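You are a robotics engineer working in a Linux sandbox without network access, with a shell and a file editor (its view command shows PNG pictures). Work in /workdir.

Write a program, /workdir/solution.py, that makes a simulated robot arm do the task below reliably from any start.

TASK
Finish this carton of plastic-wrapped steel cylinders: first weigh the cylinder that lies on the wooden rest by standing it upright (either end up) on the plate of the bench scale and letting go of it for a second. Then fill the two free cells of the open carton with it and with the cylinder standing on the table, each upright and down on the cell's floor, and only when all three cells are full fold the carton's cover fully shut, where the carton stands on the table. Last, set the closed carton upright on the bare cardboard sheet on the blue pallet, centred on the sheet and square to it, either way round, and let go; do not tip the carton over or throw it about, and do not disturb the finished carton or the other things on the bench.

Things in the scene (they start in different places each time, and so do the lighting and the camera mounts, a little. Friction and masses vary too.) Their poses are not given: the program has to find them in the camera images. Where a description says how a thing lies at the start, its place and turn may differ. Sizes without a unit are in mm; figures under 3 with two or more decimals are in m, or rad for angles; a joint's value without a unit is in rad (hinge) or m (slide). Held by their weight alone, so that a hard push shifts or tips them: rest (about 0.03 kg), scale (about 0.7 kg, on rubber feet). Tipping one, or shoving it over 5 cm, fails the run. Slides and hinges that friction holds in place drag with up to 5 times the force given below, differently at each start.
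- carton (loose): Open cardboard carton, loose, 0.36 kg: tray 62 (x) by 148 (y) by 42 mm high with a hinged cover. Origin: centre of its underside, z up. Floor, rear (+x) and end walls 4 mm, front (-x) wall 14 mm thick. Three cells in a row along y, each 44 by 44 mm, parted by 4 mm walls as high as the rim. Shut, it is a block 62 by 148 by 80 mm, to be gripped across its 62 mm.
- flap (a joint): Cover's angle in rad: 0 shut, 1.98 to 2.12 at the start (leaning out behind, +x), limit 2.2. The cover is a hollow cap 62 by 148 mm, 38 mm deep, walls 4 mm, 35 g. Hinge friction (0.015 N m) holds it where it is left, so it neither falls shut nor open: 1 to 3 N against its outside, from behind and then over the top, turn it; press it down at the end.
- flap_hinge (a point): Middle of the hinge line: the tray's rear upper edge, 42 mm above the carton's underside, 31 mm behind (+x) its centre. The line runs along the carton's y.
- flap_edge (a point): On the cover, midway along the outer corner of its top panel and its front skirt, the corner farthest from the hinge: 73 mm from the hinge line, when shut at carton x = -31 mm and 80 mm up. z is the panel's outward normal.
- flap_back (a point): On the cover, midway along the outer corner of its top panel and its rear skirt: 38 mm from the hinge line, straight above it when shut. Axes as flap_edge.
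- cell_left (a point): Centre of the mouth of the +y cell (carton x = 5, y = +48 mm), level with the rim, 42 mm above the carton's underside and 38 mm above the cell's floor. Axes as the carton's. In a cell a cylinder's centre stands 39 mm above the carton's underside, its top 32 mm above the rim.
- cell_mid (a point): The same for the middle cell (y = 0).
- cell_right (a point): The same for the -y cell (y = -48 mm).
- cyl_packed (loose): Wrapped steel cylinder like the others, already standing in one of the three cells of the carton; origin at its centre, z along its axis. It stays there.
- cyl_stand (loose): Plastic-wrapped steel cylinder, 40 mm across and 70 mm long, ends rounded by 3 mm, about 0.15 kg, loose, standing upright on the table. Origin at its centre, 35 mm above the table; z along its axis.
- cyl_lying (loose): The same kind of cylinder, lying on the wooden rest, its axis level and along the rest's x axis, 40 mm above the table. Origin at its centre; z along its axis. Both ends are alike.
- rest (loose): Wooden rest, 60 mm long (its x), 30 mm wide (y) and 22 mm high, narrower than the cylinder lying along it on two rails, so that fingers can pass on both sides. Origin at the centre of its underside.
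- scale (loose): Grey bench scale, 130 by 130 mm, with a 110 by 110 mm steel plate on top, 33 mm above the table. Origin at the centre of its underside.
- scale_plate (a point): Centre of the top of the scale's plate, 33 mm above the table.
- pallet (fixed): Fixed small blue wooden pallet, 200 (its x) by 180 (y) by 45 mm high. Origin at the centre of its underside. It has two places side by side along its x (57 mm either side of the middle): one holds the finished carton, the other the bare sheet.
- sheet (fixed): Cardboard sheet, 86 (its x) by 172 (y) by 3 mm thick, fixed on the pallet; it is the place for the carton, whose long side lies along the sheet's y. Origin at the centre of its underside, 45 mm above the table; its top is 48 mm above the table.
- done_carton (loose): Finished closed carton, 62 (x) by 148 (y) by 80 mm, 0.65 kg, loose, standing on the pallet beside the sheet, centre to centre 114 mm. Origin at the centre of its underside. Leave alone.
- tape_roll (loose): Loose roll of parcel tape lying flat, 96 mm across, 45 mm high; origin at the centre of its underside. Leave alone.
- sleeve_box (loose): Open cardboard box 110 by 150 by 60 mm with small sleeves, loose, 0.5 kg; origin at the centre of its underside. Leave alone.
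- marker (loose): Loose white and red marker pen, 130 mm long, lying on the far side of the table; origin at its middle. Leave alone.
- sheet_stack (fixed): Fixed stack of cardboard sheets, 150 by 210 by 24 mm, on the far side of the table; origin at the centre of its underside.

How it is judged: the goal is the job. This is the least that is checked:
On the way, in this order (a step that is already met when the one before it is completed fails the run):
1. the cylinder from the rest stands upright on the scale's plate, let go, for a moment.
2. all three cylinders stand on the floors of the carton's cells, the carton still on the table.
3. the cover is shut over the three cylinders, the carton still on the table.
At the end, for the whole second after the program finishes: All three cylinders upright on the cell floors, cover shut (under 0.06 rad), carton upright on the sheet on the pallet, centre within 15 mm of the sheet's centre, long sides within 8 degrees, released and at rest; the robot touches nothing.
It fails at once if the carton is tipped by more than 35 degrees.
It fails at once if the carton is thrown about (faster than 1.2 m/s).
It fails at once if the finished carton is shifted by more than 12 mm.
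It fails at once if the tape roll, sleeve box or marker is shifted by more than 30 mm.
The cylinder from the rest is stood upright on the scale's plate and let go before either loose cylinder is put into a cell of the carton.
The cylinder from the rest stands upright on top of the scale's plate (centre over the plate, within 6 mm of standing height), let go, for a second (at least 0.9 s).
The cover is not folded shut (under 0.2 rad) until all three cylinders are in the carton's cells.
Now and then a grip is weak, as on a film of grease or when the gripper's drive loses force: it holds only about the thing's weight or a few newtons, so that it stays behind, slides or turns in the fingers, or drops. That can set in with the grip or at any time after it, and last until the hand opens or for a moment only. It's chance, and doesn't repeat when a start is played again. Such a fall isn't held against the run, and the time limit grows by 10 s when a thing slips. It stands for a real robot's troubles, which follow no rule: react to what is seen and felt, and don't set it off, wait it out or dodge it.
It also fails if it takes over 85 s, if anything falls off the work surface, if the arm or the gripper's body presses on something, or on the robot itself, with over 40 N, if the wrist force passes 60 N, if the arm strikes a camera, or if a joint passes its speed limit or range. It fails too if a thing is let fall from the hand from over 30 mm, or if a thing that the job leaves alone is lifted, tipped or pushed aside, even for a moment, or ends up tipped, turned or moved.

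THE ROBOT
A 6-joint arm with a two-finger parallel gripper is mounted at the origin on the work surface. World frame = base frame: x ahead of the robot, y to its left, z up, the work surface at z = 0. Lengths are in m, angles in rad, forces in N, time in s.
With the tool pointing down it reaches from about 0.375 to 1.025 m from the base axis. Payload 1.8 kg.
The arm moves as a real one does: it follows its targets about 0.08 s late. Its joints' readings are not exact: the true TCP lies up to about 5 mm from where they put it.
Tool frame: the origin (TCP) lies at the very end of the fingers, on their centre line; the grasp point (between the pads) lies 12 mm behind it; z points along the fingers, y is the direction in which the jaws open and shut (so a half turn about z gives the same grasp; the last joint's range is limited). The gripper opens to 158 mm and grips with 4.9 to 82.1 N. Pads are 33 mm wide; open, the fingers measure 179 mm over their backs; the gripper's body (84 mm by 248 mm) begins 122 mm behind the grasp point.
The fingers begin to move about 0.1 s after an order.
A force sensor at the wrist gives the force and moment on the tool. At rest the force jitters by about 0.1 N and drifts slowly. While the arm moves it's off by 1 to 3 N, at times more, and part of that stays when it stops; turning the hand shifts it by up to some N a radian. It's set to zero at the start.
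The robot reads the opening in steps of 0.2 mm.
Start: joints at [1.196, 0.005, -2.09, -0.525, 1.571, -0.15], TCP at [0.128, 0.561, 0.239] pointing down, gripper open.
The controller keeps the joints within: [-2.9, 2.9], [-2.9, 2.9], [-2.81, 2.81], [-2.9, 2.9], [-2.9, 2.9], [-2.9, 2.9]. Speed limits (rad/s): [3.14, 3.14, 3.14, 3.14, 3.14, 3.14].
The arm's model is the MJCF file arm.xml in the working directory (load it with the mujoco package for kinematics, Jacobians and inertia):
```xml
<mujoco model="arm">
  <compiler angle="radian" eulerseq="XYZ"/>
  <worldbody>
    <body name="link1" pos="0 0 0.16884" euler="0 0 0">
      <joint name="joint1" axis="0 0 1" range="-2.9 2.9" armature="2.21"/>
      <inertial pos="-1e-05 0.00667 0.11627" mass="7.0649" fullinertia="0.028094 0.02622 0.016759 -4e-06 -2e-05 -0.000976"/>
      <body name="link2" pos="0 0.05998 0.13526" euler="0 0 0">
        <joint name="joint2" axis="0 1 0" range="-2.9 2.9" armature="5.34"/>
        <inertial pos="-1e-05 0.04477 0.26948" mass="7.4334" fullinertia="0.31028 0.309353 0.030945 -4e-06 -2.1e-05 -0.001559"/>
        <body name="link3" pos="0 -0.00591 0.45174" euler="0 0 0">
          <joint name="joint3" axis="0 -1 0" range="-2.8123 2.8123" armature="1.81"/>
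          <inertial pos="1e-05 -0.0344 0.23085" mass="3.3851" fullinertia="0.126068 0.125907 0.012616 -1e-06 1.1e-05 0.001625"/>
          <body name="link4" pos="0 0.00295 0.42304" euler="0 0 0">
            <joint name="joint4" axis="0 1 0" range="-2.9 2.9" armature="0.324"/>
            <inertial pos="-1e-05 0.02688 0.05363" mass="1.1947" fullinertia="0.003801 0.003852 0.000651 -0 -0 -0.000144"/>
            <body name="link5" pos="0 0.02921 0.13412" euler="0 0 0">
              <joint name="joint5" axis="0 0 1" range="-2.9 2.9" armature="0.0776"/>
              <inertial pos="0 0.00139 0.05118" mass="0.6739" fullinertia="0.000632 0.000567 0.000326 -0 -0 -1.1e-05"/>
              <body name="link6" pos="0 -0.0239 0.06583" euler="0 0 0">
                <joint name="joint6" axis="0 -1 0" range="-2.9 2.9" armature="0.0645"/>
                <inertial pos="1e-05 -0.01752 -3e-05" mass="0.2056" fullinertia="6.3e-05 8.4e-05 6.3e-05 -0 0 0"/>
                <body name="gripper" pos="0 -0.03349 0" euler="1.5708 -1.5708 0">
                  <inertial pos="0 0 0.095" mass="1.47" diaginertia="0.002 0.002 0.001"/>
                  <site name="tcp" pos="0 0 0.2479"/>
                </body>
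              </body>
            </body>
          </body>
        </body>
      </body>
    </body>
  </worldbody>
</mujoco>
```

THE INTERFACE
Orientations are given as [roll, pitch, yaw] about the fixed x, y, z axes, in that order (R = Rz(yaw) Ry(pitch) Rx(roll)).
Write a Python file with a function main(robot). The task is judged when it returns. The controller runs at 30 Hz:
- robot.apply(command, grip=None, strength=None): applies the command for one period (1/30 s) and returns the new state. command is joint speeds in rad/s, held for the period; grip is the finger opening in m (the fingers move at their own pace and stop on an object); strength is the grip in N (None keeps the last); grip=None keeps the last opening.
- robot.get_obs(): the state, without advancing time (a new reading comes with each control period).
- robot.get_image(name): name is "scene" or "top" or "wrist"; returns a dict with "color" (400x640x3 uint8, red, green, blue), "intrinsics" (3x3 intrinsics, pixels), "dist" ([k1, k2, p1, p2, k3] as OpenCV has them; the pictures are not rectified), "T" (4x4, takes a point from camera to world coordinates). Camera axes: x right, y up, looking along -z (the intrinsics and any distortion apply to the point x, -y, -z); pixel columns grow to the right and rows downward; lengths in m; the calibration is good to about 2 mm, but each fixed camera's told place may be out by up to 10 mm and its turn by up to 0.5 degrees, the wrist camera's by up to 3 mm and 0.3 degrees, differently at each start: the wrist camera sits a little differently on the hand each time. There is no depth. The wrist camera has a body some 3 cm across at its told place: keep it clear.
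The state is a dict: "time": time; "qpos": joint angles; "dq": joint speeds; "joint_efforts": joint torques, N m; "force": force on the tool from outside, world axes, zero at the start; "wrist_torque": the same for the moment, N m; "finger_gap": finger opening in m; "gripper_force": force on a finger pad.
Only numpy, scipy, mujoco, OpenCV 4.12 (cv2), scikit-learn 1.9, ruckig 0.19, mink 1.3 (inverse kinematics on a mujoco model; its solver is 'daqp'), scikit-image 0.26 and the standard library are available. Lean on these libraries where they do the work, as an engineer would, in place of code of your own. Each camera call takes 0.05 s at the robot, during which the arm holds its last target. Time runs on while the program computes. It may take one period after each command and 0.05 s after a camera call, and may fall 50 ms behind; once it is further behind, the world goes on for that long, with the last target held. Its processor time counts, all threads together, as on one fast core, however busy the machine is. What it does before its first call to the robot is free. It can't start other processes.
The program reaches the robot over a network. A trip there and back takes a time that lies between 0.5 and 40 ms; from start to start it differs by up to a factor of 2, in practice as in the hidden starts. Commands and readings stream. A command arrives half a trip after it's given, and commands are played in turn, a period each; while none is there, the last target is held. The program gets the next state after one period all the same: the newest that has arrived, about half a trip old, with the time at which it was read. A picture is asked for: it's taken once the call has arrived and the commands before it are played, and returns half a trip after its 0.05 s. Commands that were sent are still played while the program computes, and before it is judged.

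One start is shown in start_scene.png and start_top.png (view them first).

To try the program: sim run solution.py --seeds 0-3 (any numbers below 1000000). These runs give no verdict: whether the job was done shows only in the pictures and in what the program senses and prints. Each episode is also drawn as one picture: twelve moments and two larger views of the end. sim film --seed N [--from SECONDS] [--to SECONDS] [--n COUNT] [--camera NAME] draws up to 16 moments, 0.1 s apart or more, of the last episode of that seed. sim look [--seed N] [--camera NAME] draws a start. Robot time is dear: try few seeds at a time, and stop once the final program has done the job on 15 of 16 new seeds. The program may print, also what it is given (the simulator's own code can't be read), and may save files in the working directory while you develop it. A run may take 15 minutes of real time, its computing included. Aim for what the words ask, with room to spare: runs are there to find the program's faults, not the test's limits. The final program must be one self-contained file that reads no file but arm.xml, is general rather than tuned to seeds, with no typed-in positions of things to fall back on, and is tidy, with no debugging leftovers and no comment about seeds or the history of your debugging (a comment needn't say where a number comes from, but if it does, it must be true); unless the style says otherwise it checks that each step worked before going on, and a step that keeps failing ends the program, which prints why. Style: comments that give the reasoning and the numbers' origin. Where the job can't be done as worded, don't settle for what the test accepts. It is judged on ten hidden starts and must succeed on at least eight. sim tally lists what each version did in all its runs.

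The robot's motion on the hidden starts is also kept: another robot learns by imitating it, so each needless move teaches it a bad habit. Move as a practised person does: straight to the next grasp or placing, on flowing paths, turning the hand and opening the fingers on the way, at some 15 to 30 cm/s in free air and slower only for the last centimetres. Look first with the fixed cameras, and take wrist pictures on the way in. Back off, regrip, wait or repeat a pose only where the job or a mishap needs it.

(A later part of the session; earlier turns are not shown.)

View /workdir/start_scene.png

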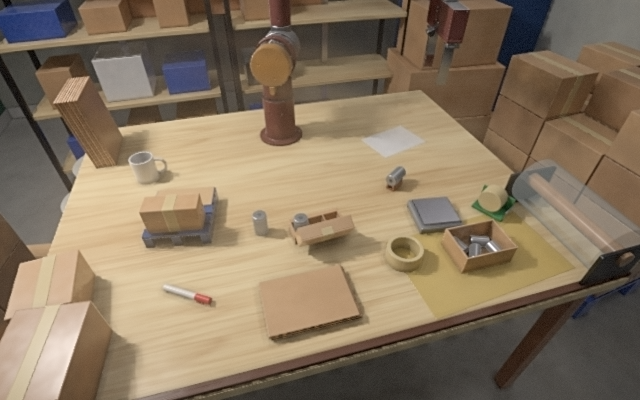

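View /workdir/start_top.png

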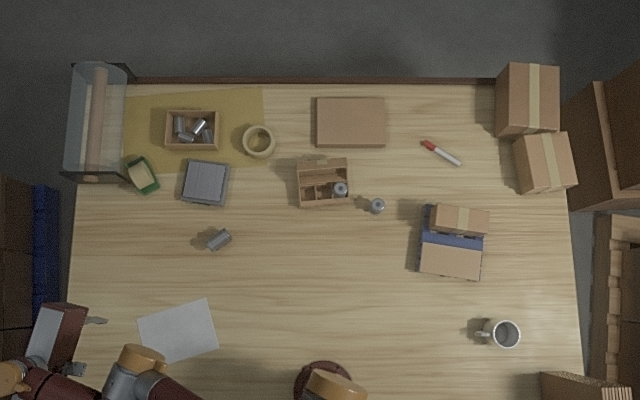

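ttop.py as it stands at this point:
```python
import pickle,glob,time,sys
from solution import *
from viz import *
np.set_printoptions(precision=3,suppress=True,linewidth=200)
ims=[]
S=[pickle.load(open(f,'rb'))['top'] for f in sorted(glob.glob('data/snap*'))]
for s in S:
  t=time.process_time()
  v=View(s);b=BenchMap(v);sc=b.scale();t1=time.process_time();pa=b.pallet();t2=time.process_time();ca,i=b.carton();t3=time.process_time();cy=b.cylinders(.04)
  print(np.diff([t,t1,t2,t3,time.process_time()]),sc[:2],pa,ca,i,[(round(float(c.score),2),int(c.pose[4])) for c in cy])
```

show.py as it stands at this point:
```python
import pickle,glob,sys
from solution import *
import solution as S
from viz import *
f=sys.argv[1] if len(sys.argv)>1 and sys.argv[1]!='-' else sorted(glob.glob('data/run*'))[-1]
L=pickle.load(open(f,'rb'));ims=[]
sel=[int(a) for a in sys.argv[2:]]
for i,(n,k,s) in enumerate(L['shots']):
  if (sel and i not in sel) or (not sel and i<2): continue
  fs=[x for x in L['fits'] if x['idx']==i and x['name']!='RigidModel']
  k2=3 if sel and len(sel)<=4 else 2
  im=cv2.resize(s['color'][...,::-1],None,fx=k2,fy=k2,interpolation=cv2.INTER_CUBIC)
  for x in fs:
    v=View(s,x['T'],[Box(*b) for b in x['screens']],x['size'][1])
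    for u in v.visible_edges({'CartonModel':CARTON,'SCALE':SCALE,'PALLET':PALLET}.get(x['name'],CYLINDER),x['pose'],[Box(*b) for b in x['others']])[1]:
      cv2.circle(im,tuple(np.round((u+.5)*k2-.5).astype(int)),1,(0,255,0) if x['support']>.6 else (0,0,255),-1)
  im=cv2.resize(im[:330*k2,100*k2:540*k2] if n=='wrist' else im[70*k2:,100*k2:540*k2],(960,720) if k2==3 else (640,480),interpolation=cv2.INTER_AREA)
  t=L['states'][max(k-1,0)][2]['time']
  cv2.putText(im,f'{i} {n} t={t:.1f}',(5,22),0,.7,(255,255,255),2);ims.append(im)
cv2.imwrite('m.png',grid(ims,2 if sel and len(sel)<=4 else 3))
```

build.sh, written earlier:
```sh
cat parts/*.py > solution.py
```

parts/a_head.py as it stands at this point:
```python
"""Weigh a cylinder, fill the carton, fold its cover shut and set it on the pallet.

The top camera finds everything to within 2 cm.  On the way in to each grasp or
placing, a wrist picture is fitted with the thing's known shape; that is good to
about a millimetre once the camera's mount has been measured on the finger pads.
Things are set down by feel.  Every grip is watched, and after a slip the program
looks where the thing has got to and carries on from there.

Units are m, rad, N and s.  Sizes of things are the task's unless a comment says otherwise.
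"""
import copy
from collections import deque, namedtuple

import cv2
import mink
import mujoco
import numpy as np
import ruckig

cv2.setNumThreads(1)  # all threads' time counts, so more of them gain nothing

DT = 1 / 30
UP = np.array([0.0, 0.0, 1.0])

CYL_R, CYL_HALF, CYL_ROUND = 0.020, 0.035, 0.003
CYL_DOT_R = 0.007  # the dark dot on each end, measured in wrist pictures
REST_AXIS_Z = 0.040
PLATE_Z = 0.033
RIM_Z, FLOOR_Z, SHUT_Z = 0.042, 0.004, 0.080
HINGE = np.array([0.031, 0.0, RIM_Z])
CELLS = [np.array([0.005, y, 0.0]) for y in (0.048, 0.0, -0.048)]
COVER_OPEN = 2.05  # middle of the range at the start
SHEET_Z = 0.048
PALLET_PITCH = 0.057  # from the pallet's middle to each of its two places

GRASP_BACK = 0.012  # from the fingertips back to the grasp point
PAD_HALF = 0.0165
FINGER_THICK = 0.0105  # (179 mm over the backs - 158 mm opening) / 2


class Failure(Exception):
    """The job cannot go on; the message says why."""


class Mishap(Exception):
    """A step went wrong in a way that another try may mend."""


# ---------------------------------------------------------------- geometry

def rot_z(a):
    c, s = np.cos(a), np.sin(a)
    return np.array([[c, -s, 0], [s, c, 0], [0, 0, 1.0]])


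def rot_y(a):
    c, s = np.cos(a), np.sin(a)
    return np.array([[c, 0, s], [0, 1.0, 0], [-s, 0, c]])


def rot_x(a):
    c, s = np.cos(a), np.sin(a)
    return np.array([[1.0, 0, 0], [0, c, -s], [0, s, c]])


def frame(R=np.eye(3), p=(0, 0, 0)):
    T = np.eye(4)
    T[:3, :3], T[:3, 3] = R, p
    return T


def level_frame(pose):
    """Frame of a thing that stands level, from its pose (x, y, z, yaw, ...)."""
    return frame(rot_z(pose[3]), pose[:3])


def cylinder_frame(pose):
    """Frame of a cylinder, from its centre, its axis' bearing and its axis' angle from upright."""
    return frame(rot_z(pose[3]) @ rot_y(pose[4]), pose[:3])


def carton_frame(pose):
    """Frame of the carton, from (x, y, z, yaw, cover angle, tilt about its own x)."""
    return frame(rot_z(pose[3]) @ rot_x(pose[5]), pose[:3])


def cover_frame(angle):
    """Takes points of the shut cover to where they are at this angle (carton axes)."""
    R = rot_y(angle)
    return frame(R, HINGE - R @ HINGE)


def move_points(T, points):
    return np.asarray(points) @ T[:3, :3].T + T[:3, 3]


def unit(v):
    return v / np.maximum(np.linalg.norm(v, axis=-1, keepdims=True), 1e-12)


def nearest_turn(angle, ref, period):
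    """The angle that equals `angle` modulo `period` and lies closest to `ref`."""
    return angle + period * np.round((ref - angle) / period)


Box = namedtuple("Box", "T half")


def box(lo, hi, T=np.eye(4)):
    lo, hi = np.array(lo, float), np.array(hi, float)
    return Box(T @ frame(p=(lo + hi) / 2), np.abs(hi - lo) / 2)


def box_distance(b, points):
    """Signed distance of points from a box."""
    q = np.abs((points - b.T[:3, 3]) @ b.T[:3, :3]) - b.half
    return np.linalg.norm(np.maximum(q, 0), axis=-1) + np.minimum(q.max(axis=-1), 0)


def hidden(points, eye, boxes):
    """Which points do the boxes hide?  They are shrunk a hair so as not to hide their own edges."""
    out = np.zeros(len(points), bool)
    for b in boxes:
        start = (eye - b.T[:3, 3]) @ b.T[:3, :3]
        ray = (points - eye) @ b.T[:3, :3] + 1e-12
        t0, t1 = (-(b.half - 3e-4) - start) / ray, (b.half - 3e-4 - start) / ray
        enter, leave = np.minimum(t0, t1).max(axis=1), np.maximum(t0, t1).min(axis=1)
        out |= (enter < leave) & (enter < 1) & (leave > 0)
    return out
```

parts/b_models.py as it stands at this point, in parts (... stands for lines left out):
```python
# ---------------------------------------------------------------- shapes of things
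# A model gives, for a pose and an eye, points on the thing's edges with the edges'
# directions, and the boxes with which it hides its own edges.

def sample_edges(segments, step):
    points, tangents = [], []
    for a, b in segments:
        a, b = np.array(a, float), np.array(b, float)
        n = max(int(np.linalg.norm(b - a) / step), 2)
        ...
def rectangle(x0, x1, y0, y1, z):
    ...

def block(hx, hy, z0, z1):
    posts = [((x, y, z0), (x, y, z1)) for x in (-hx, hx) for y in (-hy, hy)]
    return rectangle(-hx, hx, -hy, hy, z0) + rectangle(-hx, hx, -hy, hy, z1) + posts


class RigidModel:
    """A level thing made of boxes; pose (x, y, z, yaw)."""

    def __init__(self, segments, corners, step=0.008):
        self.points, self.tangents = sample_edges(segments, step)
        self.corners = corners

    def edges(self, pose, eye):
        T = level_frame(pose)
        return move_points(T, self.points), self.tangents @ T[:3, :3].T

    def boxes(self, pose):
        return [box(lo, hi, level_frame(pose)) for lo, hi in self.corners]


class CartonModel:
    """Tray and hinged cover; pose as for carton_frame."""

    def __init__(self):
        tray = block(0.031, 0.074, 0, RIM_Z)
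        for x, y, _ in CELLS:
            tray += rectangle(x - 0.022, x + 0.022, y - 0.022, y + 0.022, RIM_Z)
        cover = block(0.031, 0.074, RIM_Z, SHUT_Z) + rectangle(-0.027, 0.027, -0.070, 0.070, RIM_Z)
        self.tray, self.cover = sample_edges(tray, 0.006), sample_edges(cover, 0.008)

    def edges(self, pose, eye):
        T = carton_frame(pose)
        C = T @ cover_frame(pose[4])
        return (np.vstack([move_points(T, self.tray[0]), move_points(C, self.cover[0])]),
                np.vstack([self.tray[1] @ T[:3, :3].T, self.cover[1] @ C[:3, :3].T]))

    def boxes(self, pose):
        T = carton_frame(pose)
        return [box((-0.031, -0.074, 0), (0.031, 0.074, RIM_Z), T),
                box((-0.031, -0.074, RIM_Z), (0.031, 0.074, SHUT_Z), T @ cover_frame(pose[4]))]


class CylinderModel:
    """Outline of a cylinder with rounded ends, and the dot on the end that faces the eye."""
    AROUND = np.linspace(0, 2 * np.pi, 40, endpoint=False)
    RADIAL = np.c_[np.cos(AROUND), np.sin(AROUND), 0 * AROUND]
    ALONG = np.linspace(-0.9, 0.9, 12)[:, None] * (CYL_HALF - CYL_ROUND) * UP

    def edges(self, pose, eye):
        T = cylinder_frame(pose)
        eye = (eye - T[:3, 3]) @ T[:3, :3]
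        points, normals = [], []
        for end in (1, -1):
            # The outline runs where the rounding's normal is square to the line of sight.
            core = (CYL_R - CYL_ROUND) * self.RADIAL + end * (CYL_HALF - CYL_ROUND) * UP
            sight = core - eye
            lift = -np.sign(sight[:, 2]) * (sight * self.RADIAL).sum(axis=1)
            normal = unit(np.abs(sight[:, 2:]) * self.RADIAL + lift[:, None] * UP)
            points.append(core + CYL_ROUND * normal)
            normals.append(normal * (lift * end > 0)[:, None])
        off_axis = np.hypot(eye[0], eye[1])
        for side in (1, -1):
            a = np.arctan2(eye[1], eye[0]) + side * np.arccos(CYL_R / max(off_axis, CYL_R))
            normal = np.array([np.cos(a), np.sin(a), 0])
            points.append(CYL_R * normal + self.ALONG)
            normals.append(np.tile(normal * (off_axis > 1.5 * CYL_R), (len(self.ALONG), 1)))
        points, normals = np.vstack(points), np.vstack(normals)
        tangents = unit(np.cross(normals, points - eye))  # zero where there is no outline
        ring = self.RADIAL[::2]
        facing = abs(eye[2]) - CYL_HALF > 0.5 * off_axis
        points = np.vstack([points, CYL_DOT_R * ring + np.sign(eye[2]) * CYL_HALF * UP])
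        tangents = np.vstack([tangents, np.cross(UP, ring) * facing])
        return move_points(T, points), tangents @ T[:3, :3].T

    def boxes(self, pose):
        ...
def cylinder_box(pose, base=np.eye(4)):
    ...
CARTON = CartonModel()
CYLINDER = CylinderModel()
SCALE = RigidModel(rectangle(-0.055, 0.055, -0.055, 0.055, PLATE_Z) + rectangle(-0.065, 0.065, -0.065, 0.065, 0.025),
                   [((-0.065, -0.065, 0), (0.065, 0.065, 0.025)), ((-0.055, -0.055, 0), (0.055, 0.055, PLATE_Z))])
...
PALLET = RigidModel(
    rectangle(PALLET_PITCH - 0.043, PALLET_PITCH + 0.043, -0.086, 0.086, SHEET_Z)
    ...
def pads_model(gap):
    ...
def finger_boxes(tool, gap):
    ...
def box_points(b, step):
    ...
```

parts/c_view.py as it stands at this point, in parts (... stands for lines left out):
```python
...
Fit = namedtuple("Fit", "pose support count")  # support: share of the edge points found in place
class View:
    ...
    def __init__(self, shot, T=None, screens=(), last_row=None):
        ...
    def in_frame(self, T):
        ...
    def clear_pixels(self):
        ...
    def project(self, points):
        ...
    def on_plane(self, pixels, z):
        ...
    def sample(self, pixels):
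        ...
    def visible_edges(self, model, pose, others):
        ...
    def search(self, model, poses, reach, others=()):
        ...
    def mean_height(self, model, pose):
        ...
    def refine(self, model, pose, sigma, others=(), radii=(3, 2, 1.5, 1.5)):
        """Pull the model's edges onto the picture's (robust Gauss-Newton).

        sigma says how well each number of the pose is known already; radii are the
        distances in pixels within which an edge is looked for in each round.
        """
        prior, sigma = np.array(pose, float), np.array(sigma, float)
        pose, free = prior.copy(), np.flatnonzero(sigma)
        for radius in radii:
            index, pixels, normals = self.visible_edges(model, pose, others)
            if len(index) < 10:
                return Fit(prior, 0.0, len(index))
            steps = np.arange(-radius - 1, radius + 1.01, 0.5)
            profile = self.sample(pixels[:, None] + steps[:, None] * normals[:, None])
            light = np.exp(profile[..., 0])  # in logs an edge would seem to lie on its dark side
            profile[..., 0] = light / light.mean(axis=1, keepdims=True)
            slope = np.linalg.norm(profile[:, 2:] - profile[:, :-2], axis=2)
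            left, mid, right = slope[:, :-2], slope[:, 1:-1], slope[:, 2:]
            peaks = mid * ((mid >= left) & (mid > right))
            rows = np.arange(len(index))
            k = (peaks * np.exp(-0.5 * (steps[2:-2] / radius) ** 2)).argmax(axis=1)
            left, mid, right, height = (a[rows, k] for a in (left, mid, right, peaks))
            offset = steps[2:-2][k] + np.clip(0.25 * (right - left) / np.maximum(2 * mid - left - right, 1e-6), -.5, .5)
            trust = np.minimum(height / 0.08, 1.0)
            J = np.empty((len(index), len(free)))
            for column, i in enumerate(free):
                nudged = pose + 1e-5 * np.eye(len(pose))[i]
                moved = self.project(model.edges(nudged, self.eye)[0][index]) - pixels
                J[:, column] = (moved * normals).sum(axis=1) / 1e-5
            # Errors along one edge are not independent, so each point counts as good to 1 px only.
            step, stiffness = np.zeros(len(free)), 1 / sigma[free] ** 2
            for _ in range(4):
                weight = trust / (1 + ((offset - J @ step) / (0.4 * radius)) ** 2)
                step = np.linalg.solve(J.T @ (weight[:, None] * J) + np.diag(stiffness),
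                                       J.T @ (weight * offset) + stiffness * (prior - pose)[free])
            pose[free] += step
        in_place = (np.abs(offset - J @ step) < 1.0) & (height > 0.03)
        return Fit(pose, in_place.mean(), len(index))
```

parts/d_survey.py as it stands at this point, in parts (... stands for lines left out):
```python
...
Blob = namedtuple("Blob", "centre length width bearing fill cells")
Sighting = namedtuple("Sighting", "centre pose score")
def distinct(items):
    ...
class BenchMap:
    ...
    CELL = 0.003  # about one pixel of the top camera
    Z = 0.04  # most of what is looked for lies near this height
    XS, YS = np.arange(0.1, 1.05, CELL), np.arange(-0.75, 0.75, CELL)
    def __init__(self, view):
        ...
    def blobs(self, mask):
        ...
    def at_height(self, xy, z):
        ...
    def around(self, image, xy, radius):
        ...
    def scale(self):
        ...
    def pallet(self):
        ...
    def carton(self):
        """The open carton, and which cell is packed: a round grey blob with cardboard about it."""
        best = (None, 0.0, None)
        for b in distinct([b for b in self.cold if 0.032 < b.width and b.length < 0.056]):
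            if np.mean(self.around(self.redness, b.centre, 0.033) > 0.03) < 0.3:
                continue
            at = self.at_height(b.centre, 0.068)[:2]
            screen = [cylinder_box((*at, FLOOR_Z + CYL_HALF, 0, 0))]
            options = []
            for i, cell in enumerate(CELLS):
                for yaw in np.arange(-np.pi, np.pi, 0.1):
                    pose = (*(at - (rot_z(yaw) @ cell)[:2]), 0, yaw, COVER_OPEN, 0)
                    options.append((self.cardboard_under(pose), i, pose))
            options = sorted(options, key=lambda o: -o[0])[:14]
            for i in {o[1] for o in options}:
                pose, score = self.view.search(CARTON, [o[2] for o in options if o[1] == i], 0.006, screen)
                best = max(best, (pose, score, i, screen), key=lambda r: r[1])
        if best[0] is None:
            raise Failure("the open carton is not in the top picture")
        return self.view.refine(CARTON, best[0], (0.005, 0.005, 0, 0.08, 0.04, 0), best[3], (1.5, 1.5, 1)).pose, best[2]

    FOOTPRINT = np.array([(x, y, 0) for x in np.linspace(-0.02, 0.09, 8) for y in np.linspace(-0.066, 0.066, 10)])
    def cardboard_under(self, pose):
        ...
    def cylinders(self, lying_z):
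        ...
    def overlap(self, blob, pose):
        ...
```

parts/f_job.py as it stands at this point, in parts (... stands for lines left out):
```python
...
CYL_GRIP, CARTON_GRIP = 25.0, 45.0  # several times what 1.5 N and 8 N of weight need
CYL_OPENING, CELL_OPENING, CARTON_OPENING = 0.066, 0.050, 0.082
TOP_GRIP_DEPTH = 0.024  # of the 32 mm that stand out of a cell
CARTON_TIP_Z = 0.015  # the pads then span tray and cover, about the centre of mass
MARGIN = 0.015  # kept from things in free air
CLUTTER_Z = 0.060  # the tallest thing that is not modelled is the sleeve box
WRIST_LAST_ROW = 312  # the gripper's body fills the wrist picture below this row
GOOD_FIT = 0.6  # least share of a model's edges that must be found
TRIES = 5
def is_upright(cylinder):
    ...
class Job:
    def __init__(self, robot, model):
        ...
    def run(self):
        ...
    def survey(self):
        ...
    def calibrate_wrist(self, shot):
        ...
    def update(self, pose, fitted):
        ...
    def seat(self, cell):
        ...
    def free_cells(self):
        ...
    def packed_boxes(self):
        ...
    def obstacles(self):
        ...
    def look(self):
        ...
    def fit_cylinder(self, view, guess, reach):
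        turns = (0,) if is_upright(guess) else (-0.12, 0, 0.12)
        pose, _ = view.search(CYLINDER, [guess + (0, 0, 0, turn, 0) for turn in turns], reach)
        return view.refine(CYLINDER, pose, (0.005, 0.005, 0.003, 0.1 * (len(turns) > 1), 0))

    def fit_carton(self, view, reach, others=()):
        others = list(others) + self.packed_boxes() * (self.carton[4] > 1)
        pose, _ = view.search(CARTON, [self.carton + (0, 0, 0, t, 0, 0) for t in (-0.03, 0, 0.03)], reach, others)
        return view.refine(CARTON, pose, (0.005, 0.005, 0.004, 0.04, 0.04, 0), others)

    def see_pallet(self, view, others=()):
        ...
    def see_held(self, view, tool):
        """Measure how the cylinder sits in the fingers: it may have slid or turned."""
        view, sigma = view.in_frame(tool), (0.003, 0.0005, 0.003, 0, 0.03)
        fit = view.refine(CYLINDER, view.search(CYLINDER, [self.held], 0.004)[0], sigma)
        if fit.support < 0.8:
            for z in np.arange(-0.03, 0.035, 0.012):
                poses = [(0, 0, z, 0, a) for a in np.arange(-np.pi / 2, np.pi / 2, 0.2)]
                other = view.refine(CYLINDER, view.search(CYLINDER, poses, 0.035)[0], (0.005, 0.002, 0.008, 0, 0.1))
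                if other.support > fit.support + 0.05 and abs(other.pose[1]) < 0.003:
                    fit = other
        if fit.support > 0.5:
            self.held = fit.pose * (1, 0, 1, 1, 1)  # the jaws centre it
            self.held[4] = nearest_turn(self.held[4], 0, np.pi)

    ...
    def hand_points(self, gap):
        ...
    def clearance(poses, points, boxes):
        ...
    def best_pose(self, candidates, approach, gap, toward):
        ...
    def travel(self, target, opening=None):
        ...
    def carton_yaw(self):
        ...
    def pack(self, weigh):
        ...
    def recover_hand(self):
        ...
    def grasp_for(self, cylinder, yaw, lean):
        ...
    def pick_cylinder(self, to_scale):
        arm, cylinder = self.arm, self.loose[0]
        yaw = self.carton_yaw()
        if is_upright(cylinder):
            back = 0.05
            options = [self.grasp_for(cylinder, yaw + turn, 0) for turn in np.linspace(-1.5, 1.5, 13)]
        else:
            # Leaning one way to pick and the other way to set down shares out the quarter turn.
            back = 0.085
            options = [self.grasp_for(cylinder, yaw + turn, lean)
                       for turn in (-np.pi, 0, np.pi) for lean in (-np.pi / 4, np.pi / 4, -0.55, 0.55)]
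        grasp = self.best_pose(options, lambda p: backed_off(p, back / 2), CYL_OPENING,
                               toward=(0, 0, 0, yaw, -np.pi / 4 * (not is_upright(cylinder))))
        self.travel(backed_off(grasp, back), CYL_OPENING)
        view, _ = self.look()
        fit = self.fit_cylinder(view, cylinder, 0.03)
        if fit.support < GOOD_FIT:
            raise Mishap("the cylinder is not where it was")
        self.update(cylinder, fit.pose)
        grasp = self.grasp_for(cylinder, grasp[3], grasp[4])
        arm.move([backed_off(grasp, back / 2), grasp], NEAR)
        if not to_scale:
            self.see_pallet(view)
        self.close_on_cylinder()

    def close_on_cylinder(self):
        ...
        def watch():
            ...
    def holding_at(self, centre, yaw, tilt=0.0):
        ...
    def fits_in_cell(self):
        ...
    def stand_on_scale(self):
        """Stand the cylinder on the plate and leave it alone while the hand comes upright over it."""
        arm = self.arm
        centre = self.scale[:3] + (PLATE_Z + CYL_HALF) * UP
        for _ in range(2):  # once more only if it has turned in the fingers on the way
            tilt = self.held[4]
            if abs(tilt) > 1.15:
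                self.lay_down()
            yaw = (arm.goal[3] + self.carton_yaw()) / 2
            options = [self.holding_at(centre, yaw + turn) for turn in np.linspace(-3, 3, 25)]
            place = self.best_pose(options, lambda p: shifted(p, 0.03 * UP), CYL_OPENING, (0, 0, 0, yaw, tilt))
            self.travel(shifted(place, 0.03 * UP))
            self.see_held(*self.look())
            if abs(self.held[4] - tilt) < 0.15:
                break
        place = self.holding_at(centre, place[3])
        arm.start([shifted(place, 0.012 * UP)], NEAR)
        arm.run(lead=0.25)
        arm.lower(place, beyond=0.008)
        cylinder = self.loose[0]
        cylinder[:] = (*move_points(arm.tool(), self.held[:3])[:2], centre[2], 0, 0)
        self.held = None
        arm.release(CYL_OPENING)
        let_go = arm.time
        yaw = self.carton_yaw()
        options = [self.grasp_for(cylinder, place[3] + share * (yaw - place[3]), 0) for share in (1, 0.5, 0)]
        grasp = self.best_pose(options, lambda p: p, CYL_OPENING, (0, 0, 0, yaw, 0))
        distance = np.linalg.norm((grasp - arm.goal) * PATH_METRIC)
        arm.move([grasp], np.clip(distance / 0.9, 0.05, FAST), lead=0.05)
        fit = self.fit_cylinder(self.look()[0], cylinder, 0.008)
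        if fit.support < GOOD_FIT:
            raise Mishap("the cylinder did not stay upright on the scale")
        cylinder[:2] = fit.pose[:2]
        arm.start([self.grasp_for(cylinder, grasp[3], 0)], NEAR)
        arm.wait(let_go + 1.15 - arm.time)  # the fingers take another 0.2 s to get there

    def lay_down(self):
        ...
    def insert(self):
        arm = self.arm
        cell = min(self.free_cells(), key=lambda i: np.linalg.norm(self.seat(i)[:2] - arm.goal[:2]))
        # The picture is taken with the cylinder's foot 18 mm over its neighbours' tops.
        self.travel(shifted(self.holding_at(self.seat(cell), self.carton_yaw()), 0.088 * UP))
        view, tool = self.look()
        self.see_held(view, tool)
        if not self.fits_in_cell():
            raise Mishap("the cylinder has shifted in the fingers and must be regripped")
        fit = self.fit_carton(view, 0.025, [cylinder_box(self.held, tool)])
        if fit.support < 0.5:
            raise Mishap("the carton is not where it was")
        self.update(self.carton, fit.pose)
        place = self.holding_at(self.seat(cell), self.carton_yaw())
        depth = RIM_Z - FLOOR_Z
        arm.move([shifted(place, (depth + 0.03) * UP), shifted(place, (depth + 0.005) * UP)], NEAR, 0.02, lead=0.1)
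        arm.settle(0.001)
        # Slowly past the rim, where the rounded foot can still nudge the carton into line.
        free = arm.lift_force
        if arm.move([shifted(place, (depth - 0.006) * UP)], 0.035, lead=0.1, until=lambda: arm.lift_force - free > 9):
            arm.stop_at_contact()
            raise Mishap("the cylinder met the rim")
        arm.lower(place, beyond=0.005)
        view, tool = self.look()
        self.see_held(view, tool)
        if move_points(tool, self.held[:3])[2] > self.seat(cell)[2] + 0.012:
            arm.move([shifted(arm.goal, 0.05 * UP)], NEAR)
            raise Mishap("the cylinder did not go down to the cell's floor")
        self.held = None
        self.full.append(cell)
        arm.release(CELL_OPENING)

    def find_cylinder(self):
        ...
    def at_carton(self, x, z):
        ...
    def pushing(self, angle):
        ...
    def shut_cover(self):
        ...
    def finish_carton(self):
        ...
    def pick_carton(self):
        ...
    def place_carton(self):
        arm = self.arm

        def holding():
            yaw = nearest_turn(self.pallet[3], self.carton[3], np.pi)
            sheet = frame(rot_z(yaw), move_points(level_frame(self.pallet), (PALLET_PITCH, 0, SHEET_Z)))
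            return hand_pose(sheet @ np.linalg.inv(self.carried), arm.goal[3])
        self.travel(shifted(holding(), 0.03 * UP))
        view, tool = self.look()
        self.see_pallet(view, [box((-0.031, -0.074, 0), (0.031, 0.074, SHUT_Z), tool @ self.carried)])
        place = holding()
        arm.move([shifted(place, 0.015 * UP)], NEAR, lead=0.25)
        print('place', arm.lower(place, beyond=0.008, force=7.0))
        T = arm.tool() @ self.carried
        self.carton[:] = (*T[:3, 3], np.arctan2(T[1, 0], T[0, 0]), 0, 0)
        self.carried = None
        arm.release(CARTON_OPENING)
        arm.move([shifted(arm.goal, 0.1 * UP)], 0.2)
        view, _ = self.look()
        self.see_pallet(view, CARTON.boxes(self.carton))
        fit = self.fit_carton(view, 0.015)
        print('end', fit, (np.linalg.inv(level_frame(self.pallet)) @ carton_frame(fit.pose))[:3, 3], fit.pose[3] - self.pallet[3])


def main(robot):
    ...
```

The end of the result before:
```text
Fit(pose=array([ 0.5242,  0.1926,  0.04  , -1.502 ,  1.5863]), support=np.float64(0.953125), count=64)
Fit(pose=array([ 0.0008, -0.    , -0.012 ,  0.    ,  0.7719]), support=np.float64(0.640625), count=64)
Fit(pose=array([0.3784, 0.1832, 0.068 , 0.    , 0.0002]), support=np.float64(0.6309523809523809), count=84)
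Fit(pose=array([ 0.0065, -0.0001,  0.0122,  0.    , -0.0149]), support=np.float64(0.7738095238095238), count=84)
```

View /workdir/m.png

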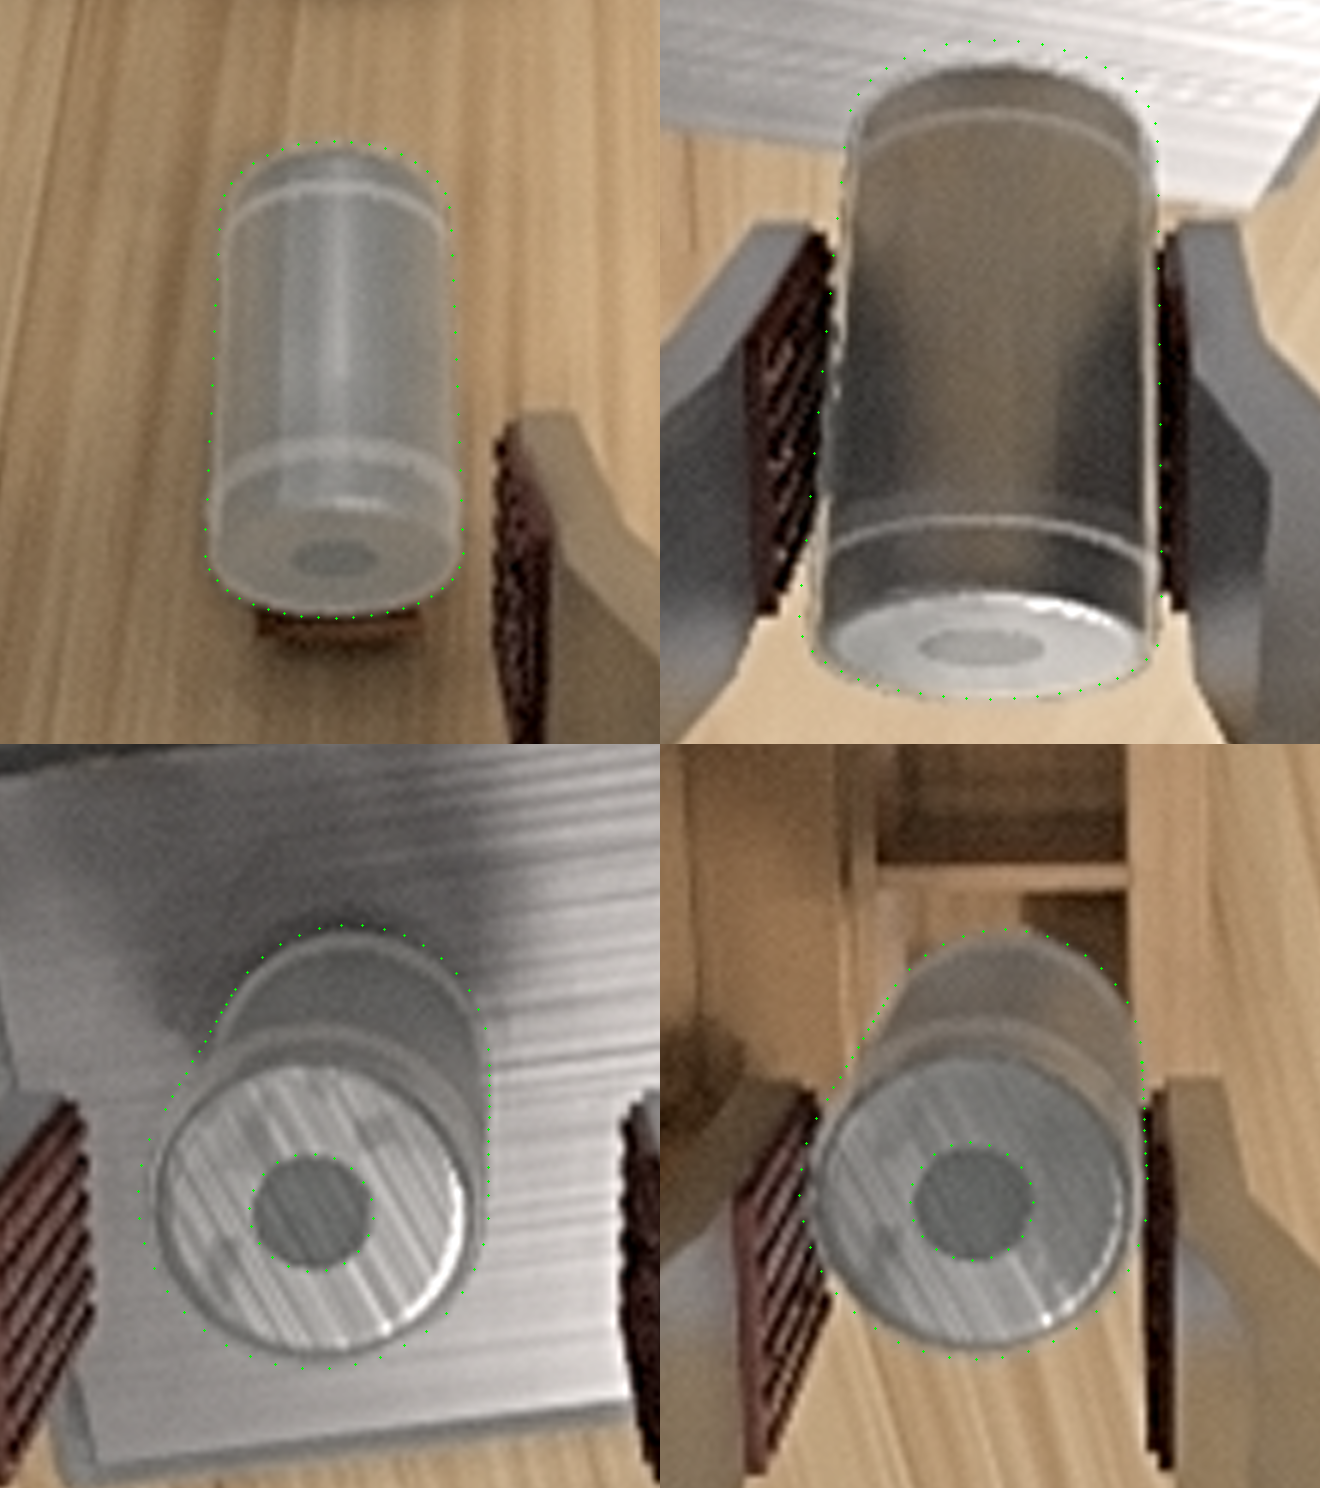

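```bash
cd /workdir; python - <<'E'
def sub(p,*pairs):
    s=open(p).read()
    for a,b in pairs:
        assert a in s,(p,a)
        s=s.replace(a,b)
    open(p,'w').write(s)
sub('parts/a_head.py',("CYL_DOT_R = 0.007  # the dark dot on each end, measured in wrist pictures\n","CYL_DOT_R = 0.007  # the dark dot on each end, measured in wrist pictures\nCYL_WRAP = 0.0007  # in wrist pictures the clear wrap makes the outline look about this much smaller\n"))
sub('parts/b_models.py',
('pose (x, y, z, yaw)."""\n','pose (x, y, z, yaw)."""\n    outline = 0\n'),
('pose as for carton_frame."""\n','pose as for carton_frame."""\n    outline = 0\n'),
("* (CYL_HALF - CYL_ROUND) * UP\n\n","* (CYL_HALF - CYL_ROUND) * UP\n    outline = 2 * len(AROUND) + 2 * len(ALONG)\n\n"),
("core + CYL_ROUND * normal","core + (CYL_ROUND - CYL_WRAP) * normal"),
("points.append(CYL_R * normal +","points.append((CYL_R - CYL_WRAP) * normal +"),
("# directions, and the boxes with which it hides its own edges.","# directions, and the boxes with which it hides its own edges.  The first `outline` points\n# lie on an outline that looks wider or narrower with the light."))
sub('parts/c_view.py',
("            J = np.empty((len(index), len(free)))\n","            J = np.empty((len(index), len(free) + 1))\n            J[:, -1] = index < model.outline  # its swelling, within half a pixel, is fitted too\n"),
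("step, stiffness = np.zeros(len(free)), 1 / sigma[free] ** 2","step, stiffness = np.zeros(len(free) + 1), 1 / np.append(sigma[free], 0.5) ** 2"),
("stiffness * (prior - pose)[free])","stiffness * np.append((prior - pose)[free], 0))"),
("pose[free] += step","pose[free] += step[:-1]"))
sub('parts/d_survey.py',
("""        return self.view.refine(CARTON, best[0], (0.005, 0.005, 0, 0.08, 0.04, 0), best[3], (1.5, 1.5, 1)).pose, best[2]
""","""        pose, _, packed, screen = best
        pose, _ = self.view.search(CARTON, [pose + (0, 0, 0, t, 0, 0) for t in np.linspace(-0.24, 0.24, 13)], 0.015, screen)
        return self.view.refine(CARTON, pose, (0.005, 0.005, 0, 0.08, 0.04, 0), screen, (1.5, 1.5, 1)).pose, packed
"""),("[:14]","[:24]"))
sub('parts/f_job.py',
("self.packed_boxes() * (self.carton[4] > 1)","(self.packed_boxes() if self.carton[4] > 1 else [])"),
("for t in (-0.03, 0, 0.03)]","for t in np.linspace(-0.08, 0.08, 5)]"),
("(0.005, 0.005, 0.003, 0.1 * (len","(0.005, 0.005, 0.001, 0.1 * (len"),
("(0.003, 0.0005, 0.003, 0, 0.03)","(0.0015, 0.0005, 0.002, 0, 0.03)"),
("if fit.support < 0.8:\n            for z","if fit.support < 0.7:\n            for z"),
("""        fit = self.fit_cylinder(self.look()[0], cylinder, 0.008)
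""","""        view, _ = self.look()
        plate = view.refine(SCALE, view.search(SCALE, [self.scale], 0.015, [cylinder_box(cylinder)])[0],
                            (0.005, 0.005, 0.003, 0.03), [cylinder_box(cylinder)])
        fit = self.fit_cylinder(view, cylinder, 0.008)
"""),
("        arm.start([self.grasp_for(cylinder, grasp[3], 0)], NEAR)\n","        arm.move([self.grasp_for(cylinder, grasp[3], 0)], NEAR, lead=0.15)\n"),
("        self.update(self.carton, fit.pose)\n","        self.update(self.carton, fit.pose)\n        for other in self.loose[1:]:\n            other[2] = self.carton[2] + CYL_HALF\n"))
E
cat > sub.py <<'E'
def sub(p,*pairs):
    s=open(p).read()
    for a,b in pairs:
        assert a in s,(p,a)
        s=s.replace(a,b)
    open(p,'w').write(s)
def cut(p,a,b,new):
    s=open(p).read();i=s.index(a);j=s.index(b,i) if b else len(s)
    open(p,'w').write(s[:i]+new+s[j:])
E
sh build.sh; python ttop.py | cut -c1-200 | tail -20; sim run dev.py --seeds 0; python show.py
```

View /workdir/m.png

```text
[0.136 0.056 0.325 0.063] [0.386 0.193] [ 0.582 -0.377  0.     3.332] [ 0.53  -0.018  0.    -0.234  2.075  0.   ] 2 [(1.31, 1), (1.2, 0), (0.94, 0)]
[0.098 0.1   0.201 0.063] [0.587 0.393] [ 0.429 -0.299  0.    -0.086] [0.52  0.041 0.    0.163 2.027 0.   ] 2 [(1.32, 1), (1.32, 0), (0.91, 0)]
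[0.096 0.056 0.211 0.059] [0.359 0.315] [ 0.432 -0.322  0.     3.303] [ 0.545  0.016  0.    -0.061  1.984  0.   ] 2 [(1.3, 1), (1.27, 0), (1.03, 0), (0.69, 1)]
[0.095 0.055 0.325 0.056] [0.391 0.215] [ 0.618 -0.363  0.     3.213] [ 0.483  0.028  0.    -0.129  2.05   0.   ] 2 [(1.25, 1), (1.18, 0), (0.87, 0)]
[0.096 0.054 0.193 0.062] [0.594 0.302] [ 0.428 -0.306  0.     0.179] [ 0.495  0.034  0.    -0.033  2.053  0.   ] 2 [(1.31, 1), (1.28, 0), (0.99, 0)]
[0.112 0.061 0.217 0.058] [0.406 0.319] [ 0.418 -0.389  0.     0.108] [ 0.577 -0.05   0.     0.004  2.01   0.   ] 2 [(1.29, 1), (1.29, 0), (0.98, 0)]
[0.137 0.096 0.201 0.063] [0.319 0.348] [ 0.542 -0.276  0.     3.296] [0.428 0.011 0.    0.08  2.075 0.   ] 2 [(1.31, 1), (1.29, 0), (1.09, 0)]
[0.093 0.056 0.2   0.062] [0.524 0.189] [ 0.419 -0.27   0.     3.314] [ 0.516  0.005  0.    -0.109  2.009  0.   ] 2 [(1.3, 1), (1.26, 0), (1.08, 0)]
[0.17  0.055 0.195 0.064] [0.294 0.327] [ 0.537 -0.368  0.     3.097] [ 0.467  0.051  0.    -0.028  2.053  0.   ] 2 [(1.33, 1), (1.29, 0), (0.98, 0)]
[0.092 0.059 0.232 0.072] [0.451 0.152] [ 0.483 -0.24   0.     0.012] [0.588 0.081 0.    0.039 2.058 0.   ] 2 [(1.25, 0), (1.18, 1), (0.79, 0)]
[0.09  0.055 0.19  0.071] [0.637 0.259] [ 0.511 -0.385  0.     3.195] [ 0.464  0.115  0.    -0.089  2.063  0.   ] 2 [(1.35, 0), (1.32, 1), (1.03, 0)]
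[0.112 0.059 0.19  0.058] [0.502 0.341] [ 0.388 -0.386  0.     0.118] [ 0.568  0.004  0.    -0.27   2.047  0.   ] 2 [(1.31, 1), (1.28, 0), (0.97, 0), (0.69, 0)]
[0.095 0.059 0.213 0.061] [0.641 0.335] [ 0.582 -0.289  0.     0.141] [ 0.53   0.088  0.    -0.112  2.011  0.   ] 2 [(1.32, 1), (1.27, 0), (0.95, 0)]
[0.109 0.062 0.193 0.039] [0.578 0.219] [ 0.494 -0.366  0.     0.034] [ 0.543  0.046  0.    -0.266  2.005  0.   ] 2 [(1.31, 1), (1.29, 0), (1.03, 0)]
[0.071 0.055 0.186 0.048] [0.546 0.237] [ 0.484 -0.398  0.     0.039] [ 0.486 -0.01   0.    -0.342  2.047  0.   ] 2 [(1.32, 1), (1.25, 0), (1.07, 0)]
[0.099 0.048 0.186 0.057] [0.628 0.347] [ 0.615 -0.356  0.     3.299] [0.535 0.152 0.    0.468 2.052 0.   ] 2 [(1.34, 1), (1.32, 0), (0.96, 0)]
[0.102 0.104 0.184 0.07 ] [0.493 0.324] [ 0.509 -0.383  0.    -0.036] [ 0.479 -0.044  0.    -0.189  2.038  0.   ] 2 [(1.33, 1), (1.26, 0), (0.97, 0)]
[0.088 0.054 0.213 0.055] [0.501 0.348] [ 0.56  -0.26   0.     3.023] [0.484 0.064 0.    0.017 2.014 0.   ] 2 [(1.3, 0), (1.3, 1), (0.88, 0)]
[0.098 0.057 0.182 0.05 ] [0.449 0.407] [ 0.498 -0.203  0.     3.173] [0.514 0.109 0.    0.247 2.023 0.   ] 2 [(1.34, 0), (1.23, 1), (1.1, 0)]
[0.105 0.058 0.193 0.052] [0.449 0.327] [ 0.462 -0.406  0.     0.186] [ 0.512 -0.046  0.    -0.363  2.007  0.   ] 2 [(1.27, 0), (1.24, 1), (0.94, 0)]
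seed 0: stopped at 22.03 s: the program stopped with an error, or used up its computing time (22.03 s, 0.1 s of it while the program computed)
  peaks (forces smoothed over 0.04 s; joint_speed as a share of its limit): {'wrist_N': 29.11, 'joint_speed': 0.4}
  printed:
    Traceback (most recent call last):
      File "/workdir/dev.py", line 1282, in main
        try: _main(_Rec(robot))
             ~~~~~^^^^^^^^^^^^^
      File "/workdir/dev.py", line 1249, in main
        Job(robot, model).run()
        ~~~~~~~~~~~~~~~~~~~~~^^
      File "/workdir/dev.py", line 820, in run
        self.finish_carton()
        ~~~~~~~~~~~~~~~~~~^^
      File "/workdir/dev.py", line 1207, in finish_carton
        self.shut_cover()
        ~~~~~~~~~~~~~~~^^
      File "/workdir/dev.py", line 1197, in shut_cover
        height = arm.lower(self.pushing(0), beyond=0.008, force=6.0)
      File "/workdir/dev.py", line 1289, in _lower
        h = _lw(s, *a, **k); print(f'  lower t={s.time:.2f}', h and round(h*1000,1)); return h
      File "/workdir/dev.py", line 771, in lower
        met = met or self.move([shifted(pose, -beyond * UP)], FEEL, until=lambda: self.lift_force - free > force)
                     ~~~~~~~~~^^^^^^^^^^^^^^^^^^^^^^^^^^^^^^^^^^^^^^^^^^^^^^^^^^^^^^^^^^^^^^^^^^^^^^^^^^^^^^^^^^^
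      File "/workdir/dev.py", line 739, in move
        return self.run(lead, until)
               ~~~~~~~~^^^^^^^^^^^^^
      File "/workdir/dev.py", line 732, in run
        self.step()
        ~~~~~~~~~^^
      File "/workdir/dev.py", line 720, in step
        raise Mishap("the hand ran into something")
    program.Mishap: the hand ran into something
      fit2 Cylind [ 0.5242  0.193   0.04   -1.5014  1.5708] sup 1.00 n 64 d [-0.1473  0.994   0.009 ]
      fit3 Cylind [-0.0006  0.0004 -0.0095  0.      0.7797] sup 0.84 n 64 d [-1.0452  0.4081  2.5078]
      lower t=7.62 -0.5
      fit4 SCALE [ 0.3759  0.1898 -0.0047  3.0512] sup 0.68 n 84 d [ 1.0488  0.0171 -4.6945]
      fit4 Cylind [0.3772 0.1901 0.0678 0.     0.    ] sup 0.83 n 84 d [-0.2296 -0.2304 -0.205 ]
      fit5 Cylind [ 0.0017  0.0002  0.0129  0.     -0.0014] sup 0.83 n 84 d [0.2915 0.1565 0.4804]
      fit5 Carton [ 0.5224 -0.0172 -0.0027 -0.2208  2.1063  0.    ] sup 0.85 n 195 d [ 0.0998 -0.8614 -2.6838]
      settle 0.17 [-0.5988  0.3711 -0.373 ]
      lower t=12.75 1.5
      fit6 Cylind [0.002  0.     0.0128 0.     0.003 ] sup 0.82 n 84 d [ 0.2674  0.0496 -0.108 ]
      fit7 Cylind [ 0.5117 -0.1407  0.0323  0.      0.    ] sup 0.96 n 84 d [ 0.3168  0.0068 -0.0121]
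      fit7 PALLET [ 0.5746 -0.3754 -0.001   3.3313] sup 0.60 n 73 d [-0.1469  0.0902 -0.9591]
      fit8 Cylind [-0.0009  0.0001  0.0108  0.     -0.0141] sup 0.83 n 84 d [ 0.1074  0.1057 -0.4017]
      fit8 Carton [ 0.5236 -0.0159 -0.0045 -0.2353  2.1005  0.    ] sup 0.86 n 166 d [ 0.9444  0.275  -1.8461]
      settle 0.00 [-0.2343  0.2536  3.6465]
      lower t=18.18 2.1
      fit9 Cylind [-0.0011 -0.      0.0101  0.     -0.0258] sup 0.82 n 84 d [-0.1792 -0.0434 -0.6861]
    LOG data/run_1799217170.32.pkl
seed 0 drawn, picture: /workdir/pics/film_23_0.png
1 run
```

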